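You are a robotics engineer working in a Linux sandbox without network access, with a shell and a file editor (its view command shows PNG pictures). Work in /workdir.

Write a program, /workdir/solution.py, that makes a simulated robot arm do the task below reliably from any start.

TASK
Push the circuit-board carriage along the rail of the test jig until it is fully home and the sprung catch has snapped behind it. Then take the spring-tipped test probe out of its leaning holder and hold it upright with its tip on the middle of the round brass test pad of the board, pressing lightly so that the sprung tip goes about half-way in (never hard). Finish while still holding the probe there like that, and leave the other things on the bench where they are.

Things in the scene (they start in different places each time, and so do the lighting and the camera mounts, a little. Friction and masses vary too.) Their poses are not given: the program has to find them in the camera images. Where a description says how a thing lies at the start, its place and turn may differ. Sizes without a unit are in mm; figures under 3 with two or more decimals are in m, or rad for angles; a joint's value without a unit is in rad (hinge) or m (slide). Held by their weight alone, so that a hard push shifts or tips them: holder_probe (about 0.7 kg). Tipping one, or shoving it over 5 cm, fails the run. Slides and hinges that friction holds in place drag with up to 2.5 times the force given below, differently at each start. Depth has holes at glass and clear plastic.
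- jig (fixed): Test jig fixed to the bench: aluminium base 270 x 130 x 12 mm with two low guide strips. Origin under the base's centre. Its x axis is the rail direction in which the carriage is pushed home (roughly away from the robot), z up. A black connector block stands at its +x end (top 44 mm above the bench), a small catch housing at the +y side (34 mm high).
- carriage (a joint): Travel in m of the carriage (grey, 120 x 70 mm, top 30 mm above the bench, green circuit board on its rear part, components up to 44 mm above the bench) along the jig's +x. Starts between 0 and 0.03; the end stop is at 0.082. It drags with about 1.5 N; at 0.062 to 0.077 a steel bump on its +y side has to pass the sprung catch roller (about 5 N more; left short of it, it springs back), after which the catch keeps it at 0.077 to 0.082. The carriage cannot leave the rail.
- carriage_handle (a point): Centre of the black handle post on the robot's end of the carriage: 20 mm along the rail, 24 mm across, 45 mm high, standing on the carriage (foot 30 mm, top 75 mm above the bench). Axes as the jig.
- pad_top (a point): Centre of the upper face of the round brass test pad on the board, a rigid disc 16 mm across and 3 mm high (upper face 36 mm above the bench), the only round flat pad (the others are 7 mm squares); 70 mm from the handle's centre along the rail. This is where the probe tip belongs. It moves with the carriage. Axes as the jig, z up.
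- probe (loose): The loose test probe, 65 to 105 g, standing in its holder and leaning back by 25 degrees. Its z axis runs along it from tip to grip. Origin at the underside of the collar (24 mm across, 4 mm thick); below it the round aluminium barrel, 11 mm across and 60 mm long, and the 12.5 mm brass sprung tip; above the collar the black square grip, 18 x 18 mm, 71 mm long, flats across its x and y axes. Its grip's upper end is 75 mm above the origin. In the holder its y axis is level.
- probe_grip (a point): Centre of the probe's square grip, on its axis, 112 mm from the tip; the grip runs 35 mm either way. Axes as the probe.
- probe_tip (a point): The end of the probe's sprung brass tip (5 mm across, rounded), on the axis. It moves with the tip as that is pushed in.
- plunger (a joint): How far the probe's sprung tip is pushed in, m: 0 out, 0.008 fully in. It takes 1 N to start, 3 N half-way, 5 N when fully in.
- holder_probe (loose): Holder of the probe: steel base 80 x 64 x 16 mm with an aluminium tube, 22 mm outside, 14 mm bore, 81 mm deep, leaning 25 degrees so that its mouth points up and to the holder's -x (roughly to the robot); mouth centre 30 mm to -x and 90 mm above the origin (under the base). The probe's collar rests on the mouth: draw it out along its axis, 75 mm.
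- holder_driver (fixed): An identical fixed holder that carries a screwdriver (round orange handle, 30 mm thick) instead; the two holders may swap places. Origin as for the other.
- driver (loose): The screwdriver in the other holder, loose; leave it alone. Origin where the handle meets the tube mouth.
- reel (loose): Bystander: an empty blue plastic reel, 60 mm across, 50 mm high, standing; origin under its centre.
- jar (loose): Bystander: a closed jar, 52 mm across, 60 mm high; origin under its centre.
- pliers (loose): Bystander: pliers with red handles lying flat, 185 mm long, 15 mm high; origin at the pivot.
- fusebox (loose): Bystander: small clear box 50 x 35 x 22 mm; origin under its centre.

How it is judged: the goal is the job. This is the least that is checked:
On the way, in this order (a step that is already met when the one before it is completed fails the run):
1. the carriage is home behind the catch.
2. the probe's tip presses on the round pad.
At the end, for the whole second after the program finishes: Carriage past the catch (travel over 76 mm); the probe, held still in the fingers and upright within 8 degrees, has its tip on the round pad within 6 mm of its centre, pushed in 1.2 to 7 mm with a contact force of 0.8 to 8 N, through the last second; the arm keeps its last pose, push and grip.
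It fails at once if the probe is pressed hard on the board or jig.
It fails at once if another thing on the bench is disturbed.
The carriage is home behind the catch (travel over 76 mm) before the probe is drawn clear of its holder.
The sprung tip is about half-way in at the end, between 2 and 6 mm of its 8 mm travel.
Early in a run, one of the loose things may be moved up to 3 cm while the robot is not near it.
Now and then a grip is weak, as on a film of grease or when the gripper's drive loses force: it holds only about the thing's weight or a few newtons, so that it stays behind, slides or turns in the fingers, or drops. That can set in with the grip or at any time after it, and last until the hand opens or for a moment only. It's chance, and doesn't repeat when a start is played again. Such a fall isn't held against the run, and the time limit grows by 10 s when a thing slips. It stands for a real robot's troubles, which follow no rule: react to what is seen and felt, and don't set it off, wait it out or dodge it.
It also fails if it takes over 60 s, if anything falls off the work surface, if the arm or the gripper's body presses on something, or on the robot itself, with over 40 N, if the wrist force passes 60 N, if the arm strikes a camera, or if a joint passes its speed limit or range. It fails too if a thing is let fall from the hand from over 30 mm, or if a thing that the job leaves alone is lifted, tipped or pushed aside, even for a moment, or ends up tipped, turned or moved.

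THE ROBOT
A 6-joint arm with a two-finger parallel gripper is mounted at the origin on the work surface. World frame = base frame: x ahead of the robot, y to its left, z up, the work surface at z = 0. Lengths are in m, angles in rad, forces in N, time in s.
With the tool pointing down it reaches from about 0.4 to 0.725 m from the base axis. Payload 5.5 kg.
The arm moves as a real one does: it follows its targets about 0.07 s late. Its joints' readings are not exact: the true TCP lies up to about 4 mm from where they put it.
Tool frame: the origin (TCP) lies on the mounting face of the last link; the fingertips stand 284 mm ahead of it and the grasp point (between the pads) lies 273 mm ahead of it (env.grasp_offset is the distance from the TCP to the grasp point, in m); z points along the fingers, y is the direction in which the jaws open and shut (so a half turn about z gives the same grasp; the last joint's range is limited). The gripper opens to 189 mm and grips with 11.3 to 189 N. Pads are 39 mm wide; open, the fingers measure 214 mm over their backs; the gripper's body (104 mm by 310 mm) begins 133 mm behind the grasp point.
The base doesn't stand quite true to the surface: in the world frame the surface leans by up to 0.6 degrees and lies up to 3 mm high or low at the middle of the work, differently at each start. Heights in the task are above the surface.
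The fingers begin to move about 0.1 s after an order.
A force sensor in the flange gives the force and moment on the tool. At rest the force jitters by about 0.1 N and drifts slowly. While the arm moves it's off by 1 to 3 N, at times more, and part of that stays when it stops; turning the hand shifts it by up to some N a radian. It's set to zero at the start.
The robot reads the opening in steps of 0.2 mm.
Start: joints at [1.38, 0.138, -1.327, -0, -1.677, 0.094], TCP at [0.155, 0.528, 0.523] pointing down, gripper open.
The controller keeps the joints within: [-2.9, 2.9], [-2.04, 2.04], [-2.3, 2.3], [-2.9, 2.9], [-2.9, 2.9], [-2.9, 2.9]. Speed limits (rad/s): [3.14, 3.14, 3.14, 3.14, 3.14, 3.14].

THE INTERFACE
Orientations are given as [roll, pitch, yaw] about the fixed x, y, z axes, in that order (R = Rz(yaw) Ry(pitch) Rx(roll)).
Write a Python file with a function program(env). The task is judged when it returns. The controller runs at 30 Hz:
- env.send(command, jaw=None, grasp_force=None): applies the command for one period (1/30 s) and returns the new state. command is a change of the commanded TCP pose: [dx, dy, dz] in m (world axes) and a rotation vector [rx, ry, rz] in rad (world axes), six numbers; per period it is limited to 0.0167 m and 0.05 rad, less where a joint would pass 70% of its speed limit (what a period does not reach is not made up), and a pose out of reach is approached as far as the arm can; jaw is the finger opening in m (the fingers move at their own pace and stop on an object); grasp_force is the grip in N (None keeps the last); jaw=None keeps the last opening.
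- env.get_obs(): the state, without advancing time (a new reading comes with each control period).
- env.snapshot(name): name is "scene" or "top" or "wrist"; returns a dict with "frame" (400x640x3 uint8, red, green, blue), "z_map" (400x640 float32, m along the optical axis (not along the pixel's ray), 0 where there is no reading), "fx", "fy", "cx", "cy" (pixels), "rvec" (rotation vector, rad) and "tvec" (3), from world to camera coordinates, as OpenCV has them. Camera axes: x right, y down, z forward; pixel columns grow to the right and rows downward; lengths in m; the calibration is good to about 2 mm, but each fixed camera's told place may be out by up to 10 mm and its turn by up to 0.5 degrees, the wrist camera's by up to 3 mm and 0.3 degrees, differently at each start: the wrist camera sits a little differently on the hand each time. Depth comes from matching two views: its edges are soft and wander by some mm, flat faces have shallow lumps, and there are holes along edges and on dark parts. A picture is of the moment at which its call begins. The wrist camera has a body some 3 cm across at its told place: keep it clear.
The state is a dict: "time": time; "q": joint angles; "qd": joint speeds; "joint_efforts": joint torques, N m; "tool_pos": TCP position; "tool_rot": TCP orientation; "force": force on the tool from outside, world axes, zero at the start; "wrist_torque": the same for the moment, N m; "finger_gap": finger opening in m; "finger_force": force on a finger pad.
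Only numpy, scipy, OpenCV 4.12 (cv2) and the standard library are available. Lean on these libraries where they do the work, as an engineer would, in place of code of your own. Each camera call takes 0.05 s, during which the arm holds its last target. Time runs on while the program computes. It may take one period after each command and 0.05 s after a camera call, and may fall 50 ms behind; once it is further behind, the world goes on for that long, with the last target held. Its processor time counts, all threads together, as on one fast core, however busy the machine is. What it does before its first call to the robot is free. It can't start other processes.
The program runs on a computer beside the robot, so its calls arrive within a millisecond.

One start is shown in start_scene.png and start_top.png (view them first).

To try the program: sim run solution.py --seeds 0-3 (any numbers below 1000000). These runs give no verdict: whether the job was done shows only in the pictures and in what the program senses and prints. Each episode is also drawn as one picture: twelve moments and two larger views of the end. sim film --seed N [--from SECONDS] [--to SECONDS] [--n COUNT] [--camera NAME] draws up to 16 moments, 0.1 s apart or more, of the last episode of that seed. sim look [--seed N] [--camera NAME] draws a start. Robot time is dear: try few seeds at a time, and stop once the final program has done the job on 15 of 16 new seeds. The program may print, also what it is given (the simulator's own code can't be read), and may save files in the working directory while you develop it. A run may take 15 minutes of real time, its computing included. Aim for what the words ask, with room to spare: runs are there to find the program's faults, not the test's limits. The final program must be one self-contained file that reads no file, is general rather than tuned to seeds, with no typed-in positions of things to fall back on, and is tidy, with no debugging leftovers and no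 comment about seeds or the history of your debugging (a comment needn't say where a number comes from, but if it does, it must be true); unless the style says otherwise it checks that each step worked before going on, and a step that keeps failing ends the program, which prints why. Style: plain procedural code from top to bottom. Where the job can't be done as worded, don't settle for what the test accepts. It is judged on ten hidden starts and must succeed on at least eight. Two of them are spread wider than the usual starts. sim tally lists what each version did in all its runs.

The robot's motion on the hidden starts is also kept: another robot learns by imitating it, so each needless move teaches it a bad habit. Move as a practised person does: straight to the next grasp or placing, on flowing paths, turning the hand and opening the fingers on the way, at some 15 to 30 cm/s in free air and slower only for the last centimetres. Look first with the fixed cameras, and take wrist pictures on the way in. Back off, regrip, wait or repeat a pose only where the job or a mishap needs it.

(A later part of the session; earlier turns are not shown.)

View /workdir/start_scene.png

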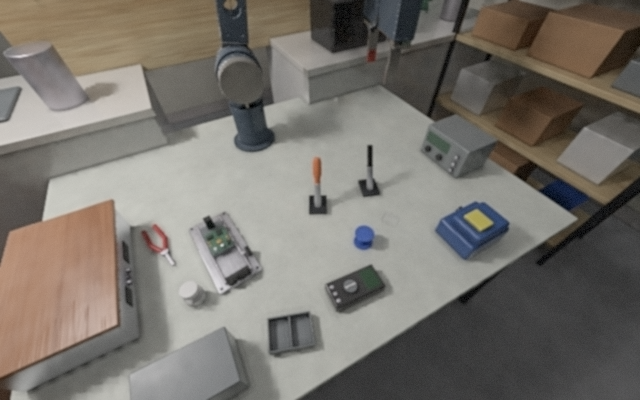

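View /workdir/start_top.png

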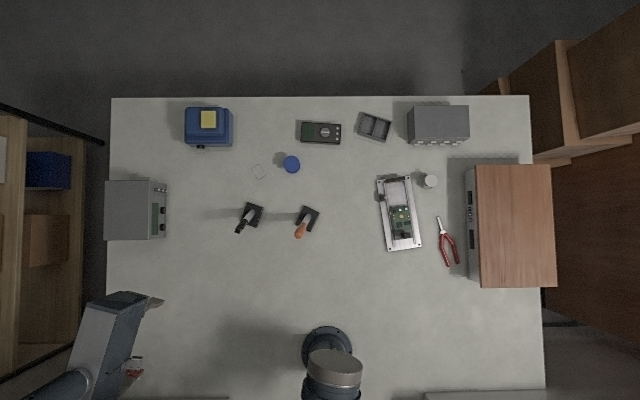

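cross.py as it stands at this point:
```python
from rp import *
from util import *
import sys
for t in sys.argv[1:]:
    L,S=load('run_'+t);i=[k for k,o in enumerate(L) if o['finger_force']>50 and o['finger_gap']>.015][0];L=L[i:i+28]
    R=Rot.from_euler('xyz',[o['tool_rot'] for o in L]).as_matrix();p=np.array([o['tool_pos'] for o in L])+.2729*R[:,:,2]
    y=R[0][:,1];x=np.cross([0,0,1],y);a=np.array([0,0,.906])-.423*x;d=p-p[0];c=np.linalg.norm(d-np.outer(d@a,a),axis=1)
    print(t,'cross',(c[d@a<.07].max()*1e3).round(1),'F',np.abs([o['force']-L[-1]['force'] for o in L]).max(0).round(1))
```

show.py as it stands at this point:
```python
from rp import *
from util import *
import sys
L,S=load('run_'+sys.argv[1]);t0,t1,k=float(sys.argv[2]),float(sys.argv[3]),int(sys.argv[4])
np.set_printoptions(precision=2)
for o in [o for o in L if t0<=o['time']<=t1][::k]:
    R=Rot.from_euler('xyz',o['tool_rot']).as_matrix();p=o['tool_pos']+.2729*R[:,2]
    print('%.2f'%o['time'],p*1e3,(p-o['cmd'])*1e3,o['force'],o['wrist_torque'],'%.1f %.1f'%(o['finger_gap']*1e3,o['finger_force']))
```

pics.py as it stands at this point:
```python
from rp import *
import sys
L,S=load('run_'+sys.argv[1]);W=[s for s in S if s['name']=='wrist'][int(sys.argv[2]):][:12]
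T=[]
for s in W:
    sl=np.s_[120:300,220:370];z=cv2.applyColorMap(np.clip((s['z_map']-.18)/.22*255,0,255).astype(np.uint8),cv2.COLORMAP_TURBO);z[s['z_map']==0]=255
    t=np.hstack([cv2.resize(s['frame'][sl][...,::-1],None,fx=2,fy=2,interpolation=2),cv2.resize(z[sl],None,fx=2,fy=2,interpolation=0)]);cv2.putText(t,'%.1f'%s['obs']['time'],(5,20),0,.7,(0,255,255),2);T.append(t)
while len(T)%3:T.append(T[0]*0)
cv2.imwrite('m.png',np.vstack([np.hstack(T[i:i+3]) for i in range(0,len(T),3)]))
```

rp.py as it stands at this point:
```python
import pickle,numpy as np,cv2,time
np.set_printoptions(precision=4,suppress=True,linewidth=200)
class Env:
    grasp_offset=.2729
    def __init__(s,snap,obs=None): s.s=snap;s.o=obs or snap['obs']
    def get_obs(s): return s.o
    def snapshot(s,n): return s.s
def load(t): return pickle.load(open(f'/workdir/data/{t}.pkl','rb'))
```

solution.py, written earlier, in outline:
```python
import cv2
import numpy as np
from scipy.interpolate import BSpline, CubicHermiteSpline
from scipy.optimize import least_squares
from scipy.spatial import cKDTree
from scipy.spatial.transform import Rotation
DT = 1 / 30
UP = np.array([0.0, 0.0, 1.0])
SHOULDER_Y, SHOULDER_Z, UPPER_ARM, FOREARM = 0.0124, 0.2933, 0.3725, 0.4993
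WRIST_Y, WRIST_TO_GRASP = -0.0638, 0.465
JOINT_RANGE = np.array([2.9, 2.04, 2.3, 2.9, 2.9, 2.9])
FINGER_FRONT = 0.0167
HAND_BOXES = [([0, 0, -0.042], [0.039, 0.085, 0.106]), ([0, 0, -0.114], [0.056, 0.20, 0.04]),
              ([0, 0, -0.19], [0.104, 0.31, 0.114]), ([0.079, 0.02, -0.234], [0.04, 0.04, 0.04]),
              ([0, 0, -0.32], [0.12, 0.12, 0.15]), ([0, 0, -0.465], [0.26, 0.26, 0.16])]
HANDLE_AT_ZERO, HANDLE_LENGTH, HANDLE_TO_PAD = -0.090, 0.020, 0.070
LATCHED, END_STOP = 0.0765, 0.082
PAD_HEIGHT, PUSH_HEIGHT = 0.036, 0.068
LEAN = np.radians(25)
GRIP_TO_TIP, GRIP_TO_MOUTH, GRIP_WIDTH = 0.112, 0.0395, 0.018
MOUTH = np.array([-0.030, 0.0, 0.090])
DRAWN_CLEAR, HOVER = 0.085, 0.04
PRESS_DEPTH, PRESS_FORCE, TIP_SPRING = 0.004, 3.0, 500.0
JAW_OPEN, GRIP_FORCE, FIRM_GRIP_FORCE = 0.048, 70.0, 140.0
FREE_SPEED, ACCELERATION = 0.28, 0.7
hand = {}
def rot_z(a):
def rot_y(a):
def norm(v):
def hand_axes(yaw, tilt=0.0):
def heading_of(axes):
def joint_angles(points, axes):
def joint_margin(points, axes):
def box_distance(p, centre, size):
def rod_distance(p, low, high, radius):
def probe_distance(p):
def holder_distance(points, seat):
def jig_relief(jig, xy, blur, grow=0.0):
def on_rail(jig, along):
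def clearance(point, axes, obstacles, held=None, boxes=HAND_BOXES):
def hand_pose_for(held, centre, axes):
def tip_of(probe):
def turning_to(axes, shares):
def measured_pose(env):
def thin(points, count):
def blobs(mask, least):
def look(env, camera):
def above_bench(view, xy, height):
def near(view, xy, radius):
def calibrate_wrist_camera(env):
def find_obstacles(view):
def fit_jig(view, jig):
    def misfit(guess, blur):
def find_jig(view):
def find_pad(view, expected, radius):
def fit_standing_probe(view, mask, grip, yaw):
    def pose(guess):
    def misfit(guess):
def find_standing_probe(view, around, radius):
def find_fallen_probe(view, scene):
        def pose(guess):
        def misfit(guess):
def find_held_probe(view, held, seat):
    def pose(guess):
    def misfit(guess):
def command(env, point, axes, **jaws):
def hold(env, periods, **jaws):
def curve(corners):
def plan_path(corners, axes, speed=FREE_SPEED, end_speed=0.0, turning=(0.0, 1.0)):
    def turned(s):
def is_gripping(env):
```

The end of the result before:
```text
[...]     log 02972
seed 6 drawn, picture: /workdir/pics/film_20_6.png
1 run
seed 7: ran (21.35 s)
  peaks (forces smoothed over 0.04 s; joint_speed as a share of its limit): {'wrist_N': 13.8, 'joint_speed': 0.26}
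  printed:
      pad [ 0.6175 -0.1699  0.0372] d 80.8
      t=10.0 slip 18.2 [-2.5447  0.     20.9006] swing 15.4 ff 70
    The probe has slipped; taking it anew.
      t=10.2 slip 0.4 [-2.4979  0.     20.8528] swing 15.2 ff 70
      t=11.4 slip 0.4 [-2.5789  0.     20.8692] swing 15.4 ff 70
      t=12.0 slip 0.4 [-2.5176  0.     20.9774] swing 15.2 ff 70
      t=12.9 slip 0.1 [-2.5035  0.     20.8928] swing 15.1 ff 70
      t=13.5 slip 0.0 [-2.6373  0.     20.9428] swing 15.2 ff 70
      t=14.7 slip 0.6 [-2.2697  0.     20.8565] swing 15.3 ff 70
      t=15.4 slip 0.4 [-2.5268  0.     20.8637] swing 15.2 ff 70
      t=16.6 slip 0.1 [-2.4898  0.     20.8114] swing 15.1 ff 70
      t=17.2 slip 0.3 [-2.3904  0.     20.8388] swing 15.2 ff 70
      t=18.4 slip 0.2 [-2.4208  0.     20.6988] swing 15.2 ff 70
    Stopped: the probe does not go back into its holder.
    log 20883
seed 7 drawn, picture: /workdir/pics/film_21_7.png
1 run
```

```bash
cd /workdir; python3 cross.py 83130 25348 49125 09190 95829; python3 show.py 83130 8.9 9.9 2;echo; python3 show.py 83130 18.0 19 1; echo; python3 show.py 20883 10.5 11.5 1; python3 pics.py 02972 2; mv m.png m2.png; python3 pics.py 20883 2
```

View /workdir/m.png

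```text
83130 cross 5.1 F [4.4 4.3 5.1]
25348 cross 4.6 F [5.1 3.1 7. ]
49125 cross 4.7 F [ 6.4  3.2 16.3]
09190 cross 5.1 F [ 5.9  3.8 10.8]
95829 cross 4.9 F [3.9 2.6 5.3]
8.90 [476.51 240.35 128.09] [1.69 0.52 2.49] [-4.16 -3.18 -2.58] [0.22 0.67 0.13] 48.0 0.0
8.97 [476.23 240.26 127.53] [1.73 0.32 1.2 ] [-6.09 -2.83 -0.76] [0.27 0.7  0.15] 48.0 0.0
9.03 [476.05 240.4  127.45] [1.87 0.35 0.39] [-6.04 -2.91 -0.94] [0.23 0.72 0.11] 37.8 0.0
9.10 [475.92 240.58 127.38] [ 2.06  0.42 -0.4 ] [-6.14 -2.9  -0.39] [0.23 0.7  0.12] 20.2 0.0
9.17 [475.48 240.1  127.35] [ 2.75 -0.01 -1.09] [-3.09 -2.56  0.02] [ 0.17 -0.08  0.17] 17.6 69.7
9.23 [474.6  239.4  128.15] [ 2.72 -1.2  -1.54] [-5.14 -3.3  -1.21] [0.34 0.57 0.15] 17.6 69.7
9.30 [473.3  239.2  129.05] [ 1.7  -2.22 -2.09] [-4.24 -2.38 -0.95] [0.43 0.11 0.22] 17.6 69.7
9.37 [471.57 238.97 129.1 ] [-0.26 -3.08 -3.74] [-4.02 -1.84 -0.32] [0.44 0.06 0.22] 17.6 69.7
9.43 [469.96 238.63 129.25] [-2.64 -4.01 -5.54] [-7.33 -4.05 -3.52] [0.23 0.87 0.12] 17.6 69.7
9.50 [470.78 240.06 132.84] [-3.33 -5.57 -6.52] [-9.09 -7.81 -4.08] [-0.49  1.69 -0.14] 17.6 69.7
9.57 [471.7  243.1  138.45] [ 1.99 -2.6  -6.53] [-0.92 -0.35 -0.69] [0.68 0.04 0.26] 17.6 69.7
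9.63 [467.8  243.86 143.95] [ 3.37 -1.26 -8.25] [-4.66 -0.31 -3.56] [0.9  0.11 0.33] 17.6 69.7
9.70 [463.14 243.94 151.75] [ 1.72 -2.27 -8.53] [-6.72 -3.96 -2.47] [0.34 0.8  0.15] 17.6 69.7
9.77 [460.15 245.41 160.49] [ 2.09 -2.22 -7.66] [-5.81 -3.07 -0.78] [0.23 0.68 0.14] 17.6 69.7
9.83 [456.93 247.14 168.87] [ 3.18 -1.14 -6.81] [-5.27 -3.2  -0.77] [0.34 0.65 0.15] 17.6 69.7
9.90 [452.83 248.05 176.79] [ 3.09 -0.82 -6.56] [-5.45 -3.46 -0.73] [0.29 0.78 0.12] 17.6 69.7

18.00 [445.17 249.26 200.62] [ 0.84 -1.41  1.79] [-6.17 -2.71 -0.63] [0.32 0.83 0.13] 17.6 69.7
18.03 [445.29 249.36 199.95] [ 0.63 -1.26  1.86] [-6.22 -3.42 -0.55] [0.27 0.8  0.13] 17.6 69.7
18.07 [445.46 249.54 199.24] [ 0.41 -0.91  1.85] [-6.19 -2.8  -1.4 ] [0.4  0.87 0.15] 17.6 69.7
18.10 [445.78 249.55 198.56] [ 0.31 -0.62  1.84] [-6.91 -2.68 -1.26] [0.33 0.79 0.14] 17.6 69.7
18.13 [446.17 249.42 197.91] [ 0.34 -0.5   1.9 ] [-6.64 -3.13 -1.19] [0.28 0.75 0.13] 17.6 69.7
18.17 [446.57 249.21 197.25] [ 0.45 -0.54  1.98] [-7.02 -3.11 -0.97] [0.27 0.74 0.14] 17.6 69.7
18.20 [446.92 249.03 196.55] [ 0.52 -0.64  2.05] [-6.41 -3.08 -0.63] [0.27 0.73 0.13] 17.6 69.7
18.23 [447.23 248.85 195.83] [ 0.55 -0.76  2.09] [-6.53 -3.21 -0.71] [0.23 0.74 0.14] 17.6 69.7
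18.27 [447.5  248.76 195.05] [ 0.51 -0.79  2.06] [-6.23 -3.5  -0.12] [0.26 0.75 0.14] 17.6 69.7
18.30 [447.82 248.68 194.31] [ 0.48 -0.78  2.05] [-6.2  -2.65 -0.77] [0.28 0.76 0.15] 17.6 69.7
18.33 [448.13 248.62 193.57] [ 0.45 -0.73  2.04] [-6.5  -2.94 -0.63] [0.27 0.75 0.14] 17.6 69.7
18.37 [448.47 248.51 192.82] [ 0.45 -0.7   2.02] [-6.5  -3.12 -1.02] [0.28 0.75 0.13] 17.6 69.7
18.40 [448.82 248.39 192.09] [ 0.47 -0.7   2.03] [-6.11 -3.48 -0.88] [0.28 0.74 0.15] 17.6 69.7
18.43 [449.1  248.31 191.34] [ 0.44 -0.66  2.02] [-6.01 -4.18 -0.59] [0.19 0.66 0.12] 17.6 69.7
18.47 [449.23 248.36 190.45] [ 0.22 -0.48  1.86] [-6.39 -2.96 -0.74] [0.28 0.76 0.12] 17.6 69.7
18.50 [449.42 248.38 189.68] [-0.02 -0.26  1.76] [-6.54 -2.52 -1.23] [0.3  0.79 0.13] 17.6 69.7
18.53 [449.7  248.31 188.92] [-0.18 -0.11  1.68] [-6.63 -3.12 -0.73] [0.3  0.79 0.13] 17.6 69.7
18.57 [450.08 248.18 188.22] [-0.21 -0.06  1.67] [-6.13 -2.95 -0.98] [0.27 0.76 0.13] 17.6 69.7
18.60 [450.47 247.99 187.52] [-0.15 -0.11  1.7 ] [-5.67 -2.82 -1.1 ] [0.25 0.73 0.12] 17.6 69.7
18.63 [450.84 247.86 186.81] [-0.08 -0.16  1.74] [-6.36 -3.24 -1.67] [0.24 0.72 0.13] 17.6 69.7
18.67 [451.16 247.73 186.05] [-0.06 -0.2   1.74] [-6.05 -3.42 -1.41] [0.26 0.73 0.13] 17.6 69.7
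18.70 [451.43 247.69 185.3 ] [-0.1  -0.15  1.73] [-5.7  -3.22 -1.43] [0.25 0.74 0.13] 17.6 69.7
18.73 [451.7  247.6  184.54] [-0.17 -0.11  1.7 ] [-5.74 -3.17 -0.7 ] [0.26 0.76 0.13] 17.6 69.7
18.77 [452.   247.51 183.78] [-0.24 -0.07  1.66] [-6.53 -3.22 -0.83] [0.26 0.75 0.13] 17.6 69.7
18.80 [452.3  247.43 183.07] [-0.3  -0.01  1.67] [-10.64  -2.03   8.07] [0.39 1.44 0.08] 17.6 69.7
18.88 [453.05 247.5  182.58] [ 1.28 -0.17  0.28] [-8.5  -3.04 10.73] [-0.05  0.73  0.05] 17.6 69.7
18.92 [453.06 247.48 182.6 ] [ 2.31 -0.46 -1.37] [-9.43 -2.49  9.49] [0.25 0.94 0.12] 17.6 69.7
18.95 [452.97 247.57 182.59] [ 3.37 -0.72 -3.65] [-5.9  -2.42  7.52] [0.11 0.42 0.11] 17.6 69.7
18.98 [452.11 247.47 182.72] [ 3.58 -1.15 -5.9 ] [-3.55 -0.97 -1.49] [0.58 0.43 0.22] 17.6 69.7

10.50 [384.25 275.89 226.13] [ 0.91 -0.56  0.29] [-0.31 -4.36  1.75] [-0.26  0.64 -0.03] 17.6 69.7
10.53 [384.33 276.21 227.48] [ 0.53 -0.4   1.69] [-0.98 -4.29  2.43] [-0.25  0.68 -0.03] 17.6 69.7
10.57 [384.56 276.56 228.02] [ 0.1  -0.26  3.13] [-1.17 -3.92  2.3 ] [-0.25  0.69 -0.02] 17.6 69.7
10.60 [384.7  276.58 227.59] [-0.28 -0.4   3.7 ] [-0.05 -3.36  1.58] [-0.14  0.55 -0.01] 17.6 69.7
10.63 [384.66 276.31 226.72] [-0.48 -0.71  3.18] [-0.34 -3.59  0.09] [-0.2   0.56 -0.02] 17.6 69.7
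10.67 [384.62 276.19 226.1 ] [-0.39 -1.08  3.33] [-0.81 -4.8  -0.61] [-0.42  0.72 -0.05] 17.6 69.7
10.70 [384.88 276.52 225.81] [-0.38 -1.02  3.78] [-1.63 -4.47 -0.15] [-0.35  0.73 -0.04] 17.6 69.7
10.73 [385.41 277.19 225.56] [-0.09 -0.4   4.32] [-1.42 -4.07 -0.33] [-0.28  0.72 -0.03] 17.6 69.7
10.77 [386.09 277.91 225.33] [0.45 0.55 4.96] [-1.14 -3.9  -0.33] [-0.22  0.69 -0.02] 17.6 69.7
10.80 [386.87 278.54 225.32] [1.23 1.58 5.9 ] [-1.33 -2.76  1.42] [-0.12  0.63 -0.02] 17.6 69.7
10.83 [387.42 278.71 224.76] [1.92 2.19 6.36] [ 0.37 -2.33  2.73] [-0.12  0.47 -0.01] 17.6 69.7
10.87 [387.52 278.42 223.44] [2.04 2.11 5.98] [-0.16 -3.68  0.68] [-0.23  0.58 -0.03] 17.6 69.7
10.90 [387.29 277.92 221.76] [1.47 1.44 5.03] [-0.5  -3.83 -0.81] [-0.31  0.68 -0.03] 17.6 69.7
10.93 [387.12 277.59 220.43] [0.58 0.65 4.2 ] [-0.79 -3.82 -2.16] [-0.36  0.8  -0.03] 17.6 69.7
10.97 [387.37 277.6  219.63] [-0.01  0.15  3.86] [-1.3  -4.11 -1.04] [-0.37  0.81 -0.04] 17.6 69.7
11.00 [387.95 277.88 218.94] [-0.06  0.08  3.74] [ 0.39 -2.78  0.1 ] [-0.25  0.62 -0.03] 17.6 69.7
11.03 [388.58 278.2  218.18] [0.2  0.26 3.7 ] [-0.37 -3.85  0.35] [-0.42  0.85 -0.04] 17.6 69.7
11.07 [389.06 278.39 217.39] [0.44 0.44 3.7 ] [-1.08 -3.59  1.38] [-0.42  0.88 -0.05] 17.6 69.7
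11.10 [389.32 278.41 216.42] [0.47 0.44 3.53] [-1.59 -3.86  1.19] [-0.33  0.94 -0.01] 17.6 69.7
11.13 [389.41 278.38 215.37] [0.22 0.3  3.2 ] [-2.43 -4.02  1.23] [-0.35  1.11 -0.01] 17.6 69.7
11.17 [389.6  278.38 214.39] [-0.09  0.13  2.88] [-2.81 -4.34  2.23] [-0.31  1.04 -0.01] 17.6 69.7
11.20 [389.93 278.44 213.53] [-0.27 -0.01  2.66] [-2.87 -4.12  3.19] [-0.29  1.01 -0.  ] 17.6 69.7
11.23 [390.35 278.55 212.7 ] [-0.29 -0.07  2.51] [-2.98 -4.08  3.05] [-0.3   1.08 -0.  ] 17.6 69.7
11.27 [390.78 278.7  211.9 ] [-0.23 -0.06  2.43] [-2.85 -4.59  4.05] [-0.33  1.13 -0.01] 17.6 69.7
11.30 [391.15 278.83 211.12] [-0.18 -0.02  2.39] [-2.94 -4.4   4.02] [-0.34  1.15 -0.02] 17.6 69.7
11.33 [391.48 278.87 210.25] [-0.17 -0.06  2.27] [-2.4  -5.18  4.48] [-0.35  1.16 -0.02] 17.6 69.7
11.42 [391.87 278.97 208.73] [ 0.97  0.24 -0.13] [ 0.5  -4.38 -2.2 ] [-0.3   0.62 -0.05] 17.6 69.7
11.45 [391.84 278.94 208.65] [ 1.75  0.44 -1.8 ] [ 0.38 -4.53 -0.43] [-0.28  0.61 -0.03] 17.6 69.7
11.48 [391.83 278.9  208.69] [ 2.74  0.68 -3.96] [ 1.67 -3.19 -2.06] [-0.11  0.45 -0.02] 17.6 69.7
```

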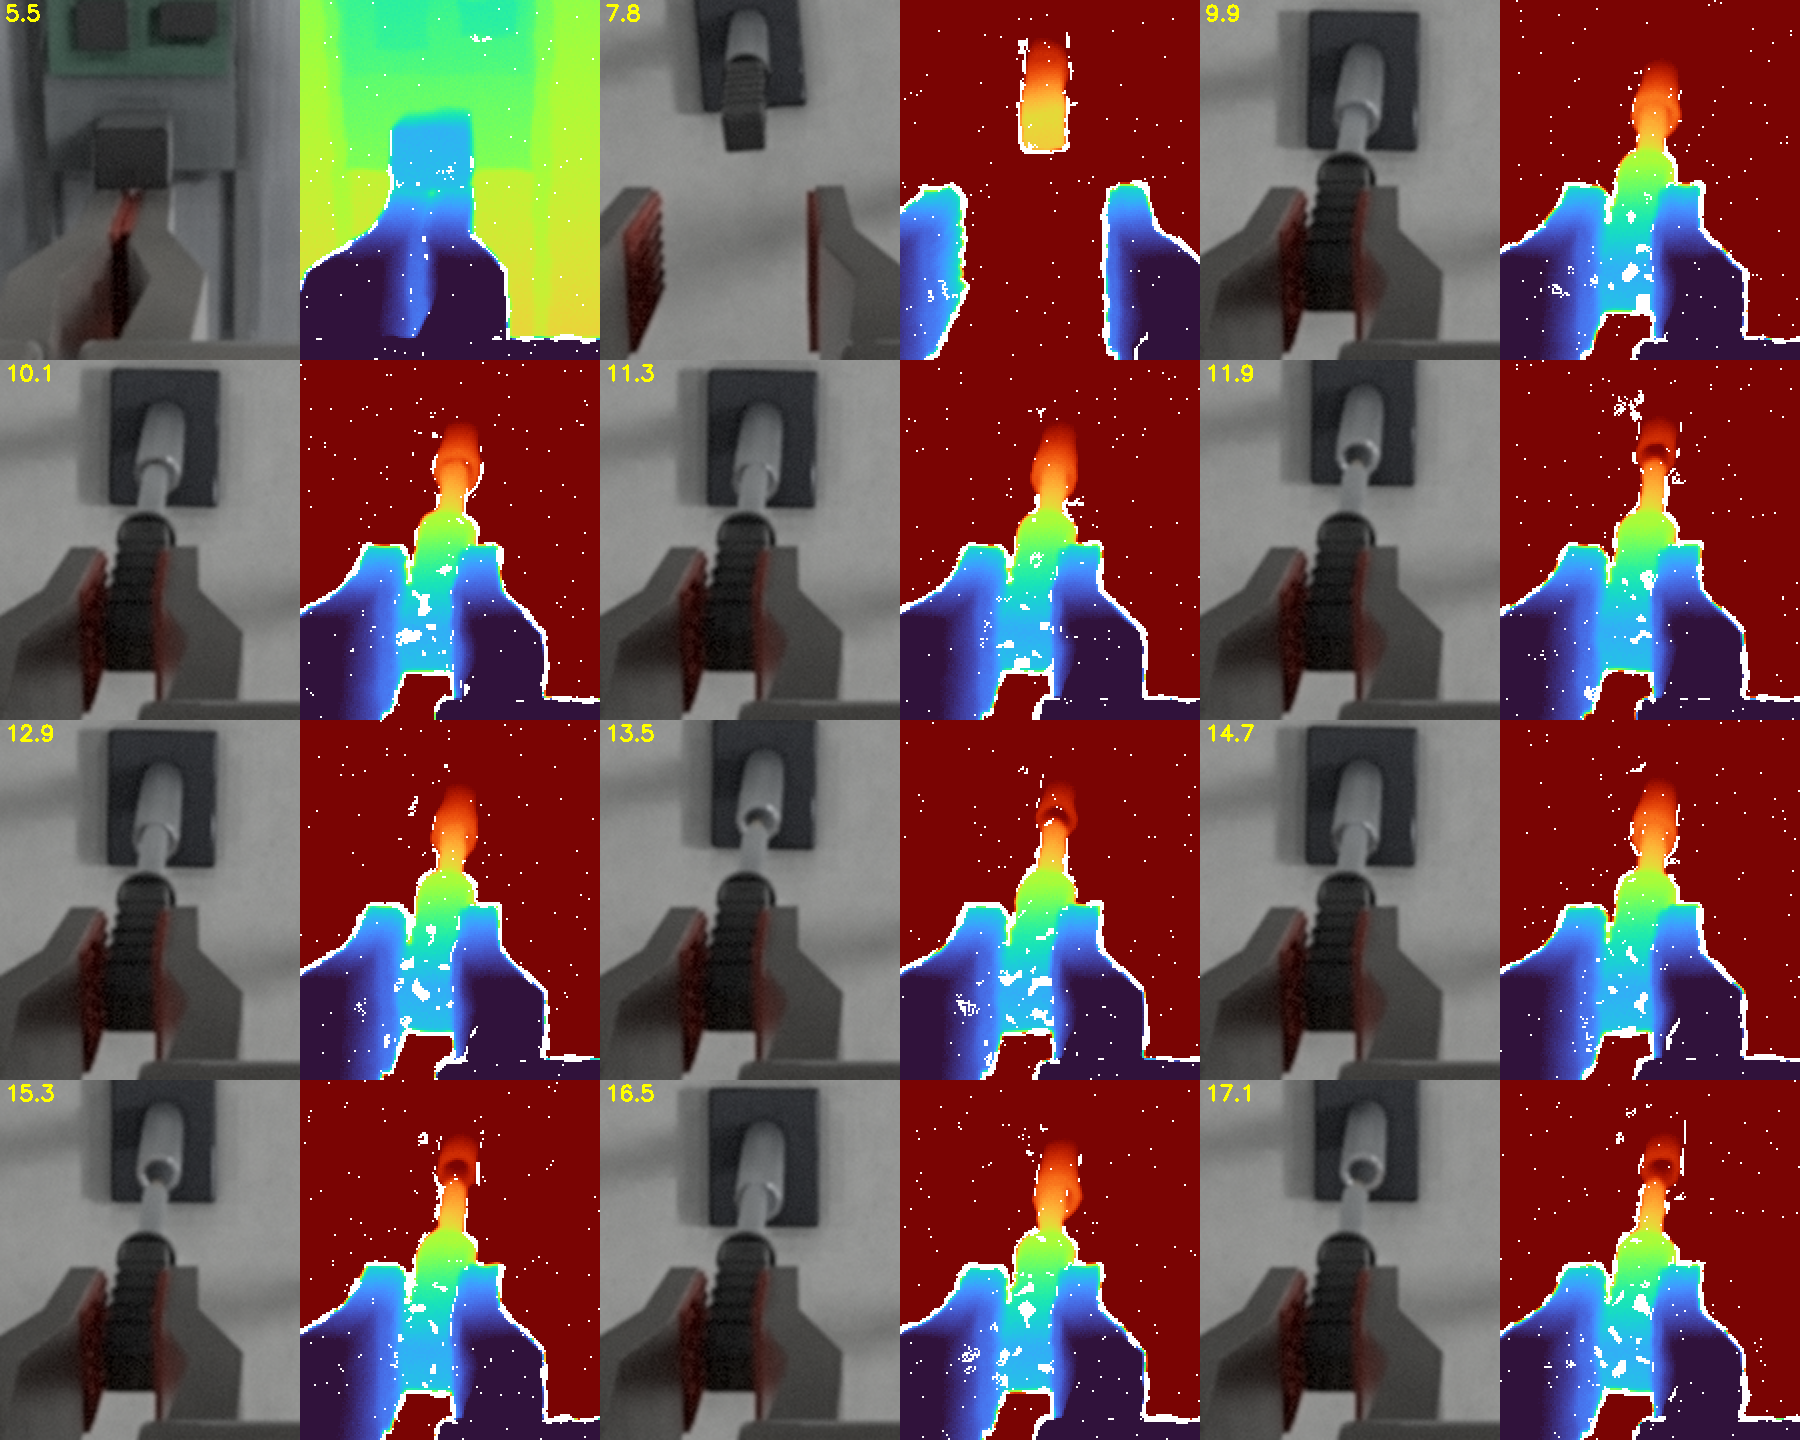

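```bash
cd /workdir; cat > jt.py <<'E'
from rp import *
from solution import *
import sys
np.set_printoptions(precision=1,floatmode='fixed')
for t in sys.argv[1:]:
    L,S=load('run_'+t);i=[k for k,o in enumerate(L) if o['finger_force']>50 and o['finger_gap']>.015][0];L=L[i-10:i+26]
    qc=joint_angles(np.array([o['cmd'] for o in L]),np.array([o['cmdR'] for o in L]));q=np.array([o['q'] for o in L])
    for o,a,b in zip(L,qc,q):print('%.2f'%o['time'],(a-q[10])*1e3,(b-q[10])*1e3,(a-b)*1e3)
    print()
E
python3 jt.py 95829 83130
cat > hs.py <<'E'
from rp import *
from solution import *
import sys
for t in sys.argv[1:]:
    L,S=load('run_'+t);hand['camera_shift']=np.zeros(3);W=[s for s in S if s['name']=='wrist'];calibrate_wrist_camera(Env(W[0]))
    v=look(Env(W[3]),'wrist');seat=find_standing_probe(v,v['hand'][0],.15)
    v=look(Env(W[4]),'wrist');m=v['smooth']&(v['height']>.011)&(v['height']<.098)&near(v,seat[0],.12);m[m]=holder_distance(v['points'][m],seat)<.008
    s2,e=fit_standing_probe(v,m,seat[0],heading_of(seat[1]));print(t,((s2[0]-seat[0])@seat[1]*1e3).round(1),round(heading_of(s2[1])-heading_of(seat[1]),3),e.round(4))
E
python3 hs.py 09190 89341 91887 75662 29499 49125 25348 83130 20883
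```

View /workdir/m2.png

```text
9.15 [0.1 0.9 0.5 0.8 0.0 0.1] [ 0.1 -1.1  0.3 -0.0 -0.7 -0.0] [0.0 2.0 0.2 0.8 0.7 0.1]
9.18 [0.1 0.9 0.5 0.8 0.0 0.1] [ 0.0 -0.7  0.0  0.0 -0.1 -0.0] [0.1 1.6 0.5 0.8 0.1 0.2]
9.22 [0.1 0.9 0.5 0.8 0.0 0.1] [-0.0 -0.5  0.0 -0.0 -0.0 -0.0] [0.1 1.4 0.5 0.8 0.0 0.2]
9.30 [0.1 0.9 0.5 0.8 0.0 0.1] [ 0.0 -0.4  0.0  0.0 -0.0 -0.0] [0.1 1.3 0.5 0.8 0.0 0.2]
9.33 [0.1 0.9 0.5 0.8 0.0 0.1] [-0.0 -0.3  0.0  0.0  0.0 -0.0] [ 0.1  1.2  0.5  0.8 -0.0  0.1]
9.37 [0.1 0.9 0.5 0.8 0.0 0.1] [-0.0 -0.2  0.0 -0.0  0.0 -0.0] [0.1 1.2 0.5 0.8 0.0 0.2]
9.40 [0.1 0.9 0.5 0.8 0.0 0.1] [-0.0 -0.2  0.0  0.0  0.0 -0.0] [0.1 1.1 0.5 0.8 0.0 0.2]
9.43 [0.1 0.9 0.5 0.8 0.0 0.1] [-0.0 -0.2  0.0 -0.0 -0.0  0.0] [0.1 1.1 0.5 0.8 0.0 0.1]
9.47 [0.1 0.9 0.5 0.8 0.0 0.1] [-0.0 -0.1  0.0  0.0  0.0 -0.0] [0.1 1.0 0.5 0.8 0.0 0.2]
9.50 [0.1 0.9 0.5 0.8 0.0 0.1] [-0.0 -0.1  0.0 -0.0 -0.0 -0.0] [0.1 1.0 0.5 0.8 0.0 0.2]
9.53 [0.1 0.9 0.5 0.8 0.0 0.1] [0.0 0.0 0.0 0.0 0.0 0.0] [0.1 0.9 0.5 0.8 0.0 0.1]
9.57 [0.1 0.9 0.5 0.8 0.0 0.1] [-0.0  0.0  0.0 -0.0 -0.0 -0.0] [0.1 0.9 0.5 0.8 0.0 0.2]
9.60 [0.1 0.9 0.5 0.8 0.0 0.1] [ 0.0  0.0  0.0  0.0 -0.0 -0.0] [0.1 0.9 0.5 0.8 0.0 0.1]
9.63 [0.1 0.9 0.5 0.8 0.0 0.1] [ 0.0  0.0  0.0 -0.0 -0.1 -0.0] [0.1 0.9 0.5 0.9 0.1 0.2]
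9.67 [0.1 0.9 0.5 0.8 0.0 0.1] [-0.0  0.0  0.0 -0.0  0.0 -0.0] [ 0.1  0.9  0.5  0.8 -0.0  0.2]
9.70 [0.1 0.9 0.5 0.8 0.0 0.1] [-0.0  0.0  0.0  0.0 -0.0 -0.0] [0.1 0.9 0.5 0.8 0.0 0.2]
9.73 [0.1 0.9 0.5 0.8 0.0 0.1] [ 0.0  0.1  0.0  0.0  0.0 -0.0] [0.1 0.8 0.5 0.8 0.0 0.1]
9.77 [0.1 0.9 0.5 0.8 0.0 0.1] [ 0.0  0.0  0.0 -0.0 -0.0 -0.0] [0.1 0.9 0.4 0.8 0.0 0.2]
9.85 [ 0.3  0.5  0.6  0.8 -0.6  0.2] [0.0 0.1 0.0 0.0 0.0 0.0] [ 0.2  0.4  0.6  0.8 -0.6  0.2]
9.88 [ 0.8 -0.8  1.1  0.8 -2.4  0.6] [-0.0  0.1  0.0  0.0  0.0 -0.0] [ 0.8 -0.9  1.0  0.8 -2.4  0.6]
9.92 [ 1.6 -3.0  1.8  0.8 -5.3  1.1] [ 0.0  0.1  0.0  0.0 -0.0 -0.0] [ 1.6 -3.1  1.7  0.8 -5.3  1.1]
9.95 [ 2.8 -6.0  2.8  0.8 -9.5  1.8] [ 0.0  0.0  0.0 -0.0 -0.2 -0.0] [ 2.8 -6.0  2.8  0.8 -9.3  1.8]
9.98 [  4.4  -9.8   4.2   0.8 -14.8   2.7] [ 0.0 -1.1 -0.0 -0.0 -2.4 -0.0] [  4.3  -8.7   4.2   0.8 -12.4   2.8]
10.02 [  6.0 -13.7   5.7   0.7 -20.3   3.7] [ 0.7 -3.7  0.0  0.0 -7.0  0.4] [  5.3 -10.0   5.6   0.7 -13.3   3.3]
10.05 [  7.6 -17.5   7.2   0.7 -25.8   4.7] [  1.9  -7.3   0.0  -0.0 -12.9   1.7] [  5.7 -10.3   7.2   0.7 -12.9   3.0]
10.08 [  9.2 -21.3   8.7   0.7 -31.3   5.7] [  3.3 -11.4   0.2   0.1 -19.4   2.9] [  5.9 -10.0   8.5   0.6 -12.0   2.8]
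10.12 [ 10.8 -25.1  10.4   0.6 -36.9   6.7] [  5.0 -15.6   1.3   0.5 -25.8   4.1] [  5.8  -9.5   9.1   0.2 -11.0   2.6]
10.15 [ 12.4 -28.8  12.0   0.6 -42.4   7.7] [  6.9 -19.9   3.1   0.7 -31.9   5.2] [  5.5  -8.9   8.9  -0.1 -10.5   2.4]
10.18 [ 14.1 -32.5  13.7   0.5 -48.0   8.7] [  8.8 -24.2   5.3   0.7 -37.8   6.3] [  5.3  -8.3   8.4  -0.1 -10.2   2.3]
10.22 [ 15.7 -36.2  15.5   0.5 -53.6   9.7] [ 10.7 -28.5   7.7   0.7 -43.6   7.5] [  5.0  -7.7   7.8  -0.2 -10.0   2.2]
10.30 [ 17.5 -40.1  17.5   0.4 -59.6  10.8] [ 14.3 -35.9  12.8   0.7 -53.7   9.3] [ 3.2 -4.2  4.7 -0.3 -5.9  1.5]
10.33 [ 19.5 -44.5  19.8   0.4 -66.6  12.0] [ 15.5 -38.0  14.0   0.7 -56.5  10.0] [  4.1  -6.5   5.9  -0.4 -10.1   2.1]
10.37 [ 21.6 -48.9  22.3   0.3 -73.6  13.3] [ 17.3 -41.4  15.8   0.7 -62.0  11.1] [  4.4  -7.5   6.5  -0.4 -11.6   2.2]
10.40 [ 23.7 -53.2  24.8   0.2 -80.6  14.6] [ 19.4 -45.6  18.4   0.7 -68.9  12.3] [  4.3  -7.6   6.4  -0.5 -11.7   2.2]
10.43 [ 25.8 -57.5  27.4   0.1 -87.6  15.9] [ 21.7 -50.1  21.3   0.7 -76.2  13.7] [  4.1  -7.3   6.1  -0.6 -11.4   2.2]
10.47 [ 27.9 -61.6  30.1  -0.0 -94.7  17.2] [ 23.9 -54.7  24.3   0.7 -83.4  14.9] [  4.0  -7.0   5.8  -0.7 -11.3   2.2]

8.80 [-0.3 -0.3 -1.3  1.8 -1.1 -0.4] [ 5.2 -6.2  6.6 -3.6 -9.8  2.7] [-5.4  5.9 -7.9  5.4  8.7 -3.1]
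8.83 [-1.1  0.9 -2.2  1.8  1.1 -0.9] [ 3.0 -3.4  3.9 -2.9 -5.0  1.5] [-4.2  4.3 -6.1  4.7  6.1 -2.4]
8.87 [-1.4  1.3 -2.5  1.8  1.9 -1.0] [ 1.4 -1.4  1.9 -2.3 -1.7  0.7] [-2.9  2.7 -4.4  4.1  3.6 -1.7]
8.90 [-1.1  0.9 -2.2  1.8  1.1 -0.9] [ 0.4 -0.3  0.6 -1.8  0.1  0.2] [-1.6  1.1 -2.8  3.6  1.0 -1.1]
8.93 [-0.8  0.4 -1.8  1.8  0.3 -0.7] [ 0.1 -0.0  0.1 -1.4  0.5  0.0] [-0.9  0.4 -1.9  3.2 -0.2 -0.7]
8.97 [-0.5 -0.0 -1.5  1.8 -0.5 -0.5] [ 0.0  0.0  0.0 -1.0  0.5  0.0] [-0.5 -0.0 -1.5  2.8 -1.0 -0.5]
9.00 [-0.2 -0.5 -1.2  1.8 -1.3 -0.4] [-0.0  0.0 -0.0 -0.7  0.5 -0.0] [-0.2 -0.5 -1.2  2.6 -1.8 -0.3]
9.03 [ 0.1 -0.9 -0.9  1.8 -2.1 -0.2] [ 0.0 -0.0 -0.0 -0.5  0.5  0.0] [ 0.1 -0.9 -0.9  2.3 -2.6 -0.2]
9.07 [ 0.4 -1.3 -0.6  1.8 -2.9 -0.0] [ 0.0  0.0  0.0 -0.2  0.5 -0.0] [ 0.4 -1.3 -0.6  2.1 -3.4 -0.0]
9.10 [ 0.8 -1.8 -0.2  1.9 -3.7  0.1] [0.0 0.0 0.0 0.0 0.5 0.0] [ 0.7 -1.8 -0.3  1.9 -4.3  0.1]
9.13 [ 1.1 -2.2  0.1  1.9 -4.5  0.3] [0.0 0.0 0.0 0.0 0.0 0.0] [ 1.1 -2.2  0.1  1.9 -4.5  0.3]
9.17 [ 2.3 -4.7 -1.7  1.8 -5.5  1.4] [ 0.0 -0.0 -0.0 -0.0 -0.9  0.0] [ 2.3 -4.7 -1.7  1.8 -4.6  1.4]
9.20 [ 3.3 -5.9 -1.6  1.8 -6.9  2.2] [ 0.0 -0.9 -0.2  0.0 -2.1 -0.0] [ 3.3 -5.0 -1.4  1.7 -4.8  2.2]
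9.23 [ 4.3 -6.4 -0.7  1.7 -8.4  2.9] [ 0.2 -2.3 -0.4 -0.0 -3.7  0.0] [ 4.1 -4.1 -0.3  1.8 -4.8  2.9]
9.27 [  5.3  -6.4   0.7   1.7 -10.0   3.6] [ 0.9 -3.5 -0.4  0.0 -5.5  0.1] [ 4.4 -2.9  1.1  1.7 -4.5  3.5]
9.30 [  6.0  -6.3   2.3   1.7 -11.6   4.0] [ 1.8 -4.3 -0.3  0.0 -7.3  1.1] [ 4.2 -2.0  2.6  1.7 -4.3  2.9]
9.33 [  6.5  -6.1   4.2   1.8 -13.3   4.2] [ 2.6 -4.7 -0.4  0.1 -9.2  2.0] [ 3.8 -1.4  4.6  1.7 -4.2  2.2]
9.37 [  6.7  -5.5   6.5   1.8 -15.1   4.1] [  3.5  -4.9  -0.4   0.5 -11.1   2.6] [ 3.3 -0.7  6.9  1.3 -4.0  1.5]
9.40 [  6.7  -4.8   9.2   2.0 -17.0   3.7] [  4.1  -4.9  -0.4   0.9 -13.0   2.9] [ 2.6  0.1  9.6  1.1 -4.0  0.8]
9.43 [  6.6  -3.7  12.2   2.1 -18.9   3.2] [  4.5  -4.9   0.5   1.4 -15.4   2.8] [ 2.0  1.2 11.7  0.7 -3.5  0.3]
9.47 [  7.4   2.0  22.1   2.2 -23.1   3.2] [  4.8  -4.8   3.1   1.7 -18.1   2.9] [ 2.5  6.8 19.0  0.5 -5.0  0.3]
9.50 [  9.2   2.6  27.4   2.3 -28.2   4.0] [  5.4  -3.4   9.2   1.9 -21.8   2.9] [ 3.7  6.0 18.3  0.4 -6.4  1.2]
9.53 [ 12.0  -1.6  28.7   2.3 -34.1   5.8] [  6.8  -2.0  16.1   1.9 -26.0   3.1] [ 5.2  0.4 12.6  0.4 -8.0  2.8]
9.57 [ 15.6  -9.1  27.7   2.3 -41.1   8.2] [  9.1  -2.3  21.3   1.8 -30.4   4.4] [  6.5  -6.8   6.5   0.4 -10.7   3.8]
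9.60 [ 19.2 -17.6  26.8   2.3 -49.2  10.3] [ 12.2  -5.3  23.5   1.8 -36.1   6.4] [  7.0 -12.3   3.3   0.4 -13.1   4.0]
9.63 [ 22.4 -24.1  28.3   2.3 -57.7  11.9] [ 15.9 -11.3  23.9   1.9 -43.6   8.5] [  6.5 -12.8   4.3   0.5 -14.1   3.4]
9.67 [ 25.3 -28.3  32.5   2.4 -66.5  13.3] [ 19.5 -18.1  25.1   1.9 -52.2  10.4] [  5.9 -10.2   7.4   0.6 -14.3   2.9]
9.70 [ 28.6 -31.3  37.9   2.5 -75.3  14.9] [ 22.9 -23.8  28.0   1.9 -61.3  12.1] [  5.7  -7.4   9.9   0.6 -14.0   2.8]
9.73 [ 32.1 -34.3  43.2   2.5 -84.1  16.8] [ 26.3 -28.3  32.6   1.8 -70.4  13.7] [  5.8  -6.0  10.6   0.6 -13.7   3.1]
9.77 [ 35.8 -38.2  47.3   2.4 -92.8  19.0] [ 29.8 -31.9  38.0   1.8 -79.3  15.5] [  6.0  -6.3   9.4   0.6 -13.5   3.5]
9.80 [  39.7  -43.0   50.5    2.4 -101.3   21.3] [ 33.5 -35.6  43.1   1.9 -87.9  17.6] [  6.2  -7.4   7.4   0.5 -13.4   3.7]
9.83 [  43.4  -48.0   53.4    2.3 -109.8   23.5] [ 37.3 -39.8  47.4   1.8 -96.4  19.8] [  6.1  -8.2   6.0   0.5 -13.4   3.7]
9.87 [  47.0  -52.8   56.7    2.3 -118.4   25.5] [  41.1  -44.6   51.1    1.8 -104.9   22.0] [  5.9  -8.2   5.6   0.4 -13.5   3.5]
9.90 [  50.5  -56.9   60.7    2.2 -127.0   27.4] [  44.8  -49.4   54.5    1.9 -113.6   24.1] [  5.6  -7.5   6.3   0.4 -13.4   3.3]
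9.93 [  54.0  -60.3   65.5    2.1 -135.7   29.4] [  48.5  -54.1   58.2    1.8 -122.4   26.2] [  5.5  -6.3   7.3   0.3 -13.4   3.2]
9.97 [  57.6  -63.4   70.6    2.1 -144.5   31.4] [  52.1  -58.1   62.5    1.9 -131.1   28.1] [  5.5  -5.3   8.1   0.2 -13.3   3.2]

09190 [-1.3 -1.5  0.5] -0.02 0.0006
89341 [-1.1  0.5  0.4] -0.007 0.0006
91887 [-1.3  1.8  0.6] -0.004 0.0007
75662 [-1.4  1.9  0.3] -0.047 0.0006
29499 [-1.   0.2  0.3] -0.03 0.0007
49125 [-1.8 -1.7  0.7] 0.025 0.0006
25348 [-1.6  0.7  0.7] -0.038 0.0006
83130 [-2.7  0.4  1.4] -0.015 0.0006
20883 [-5.5  0.4  2.6] -0.015 0.0006
```

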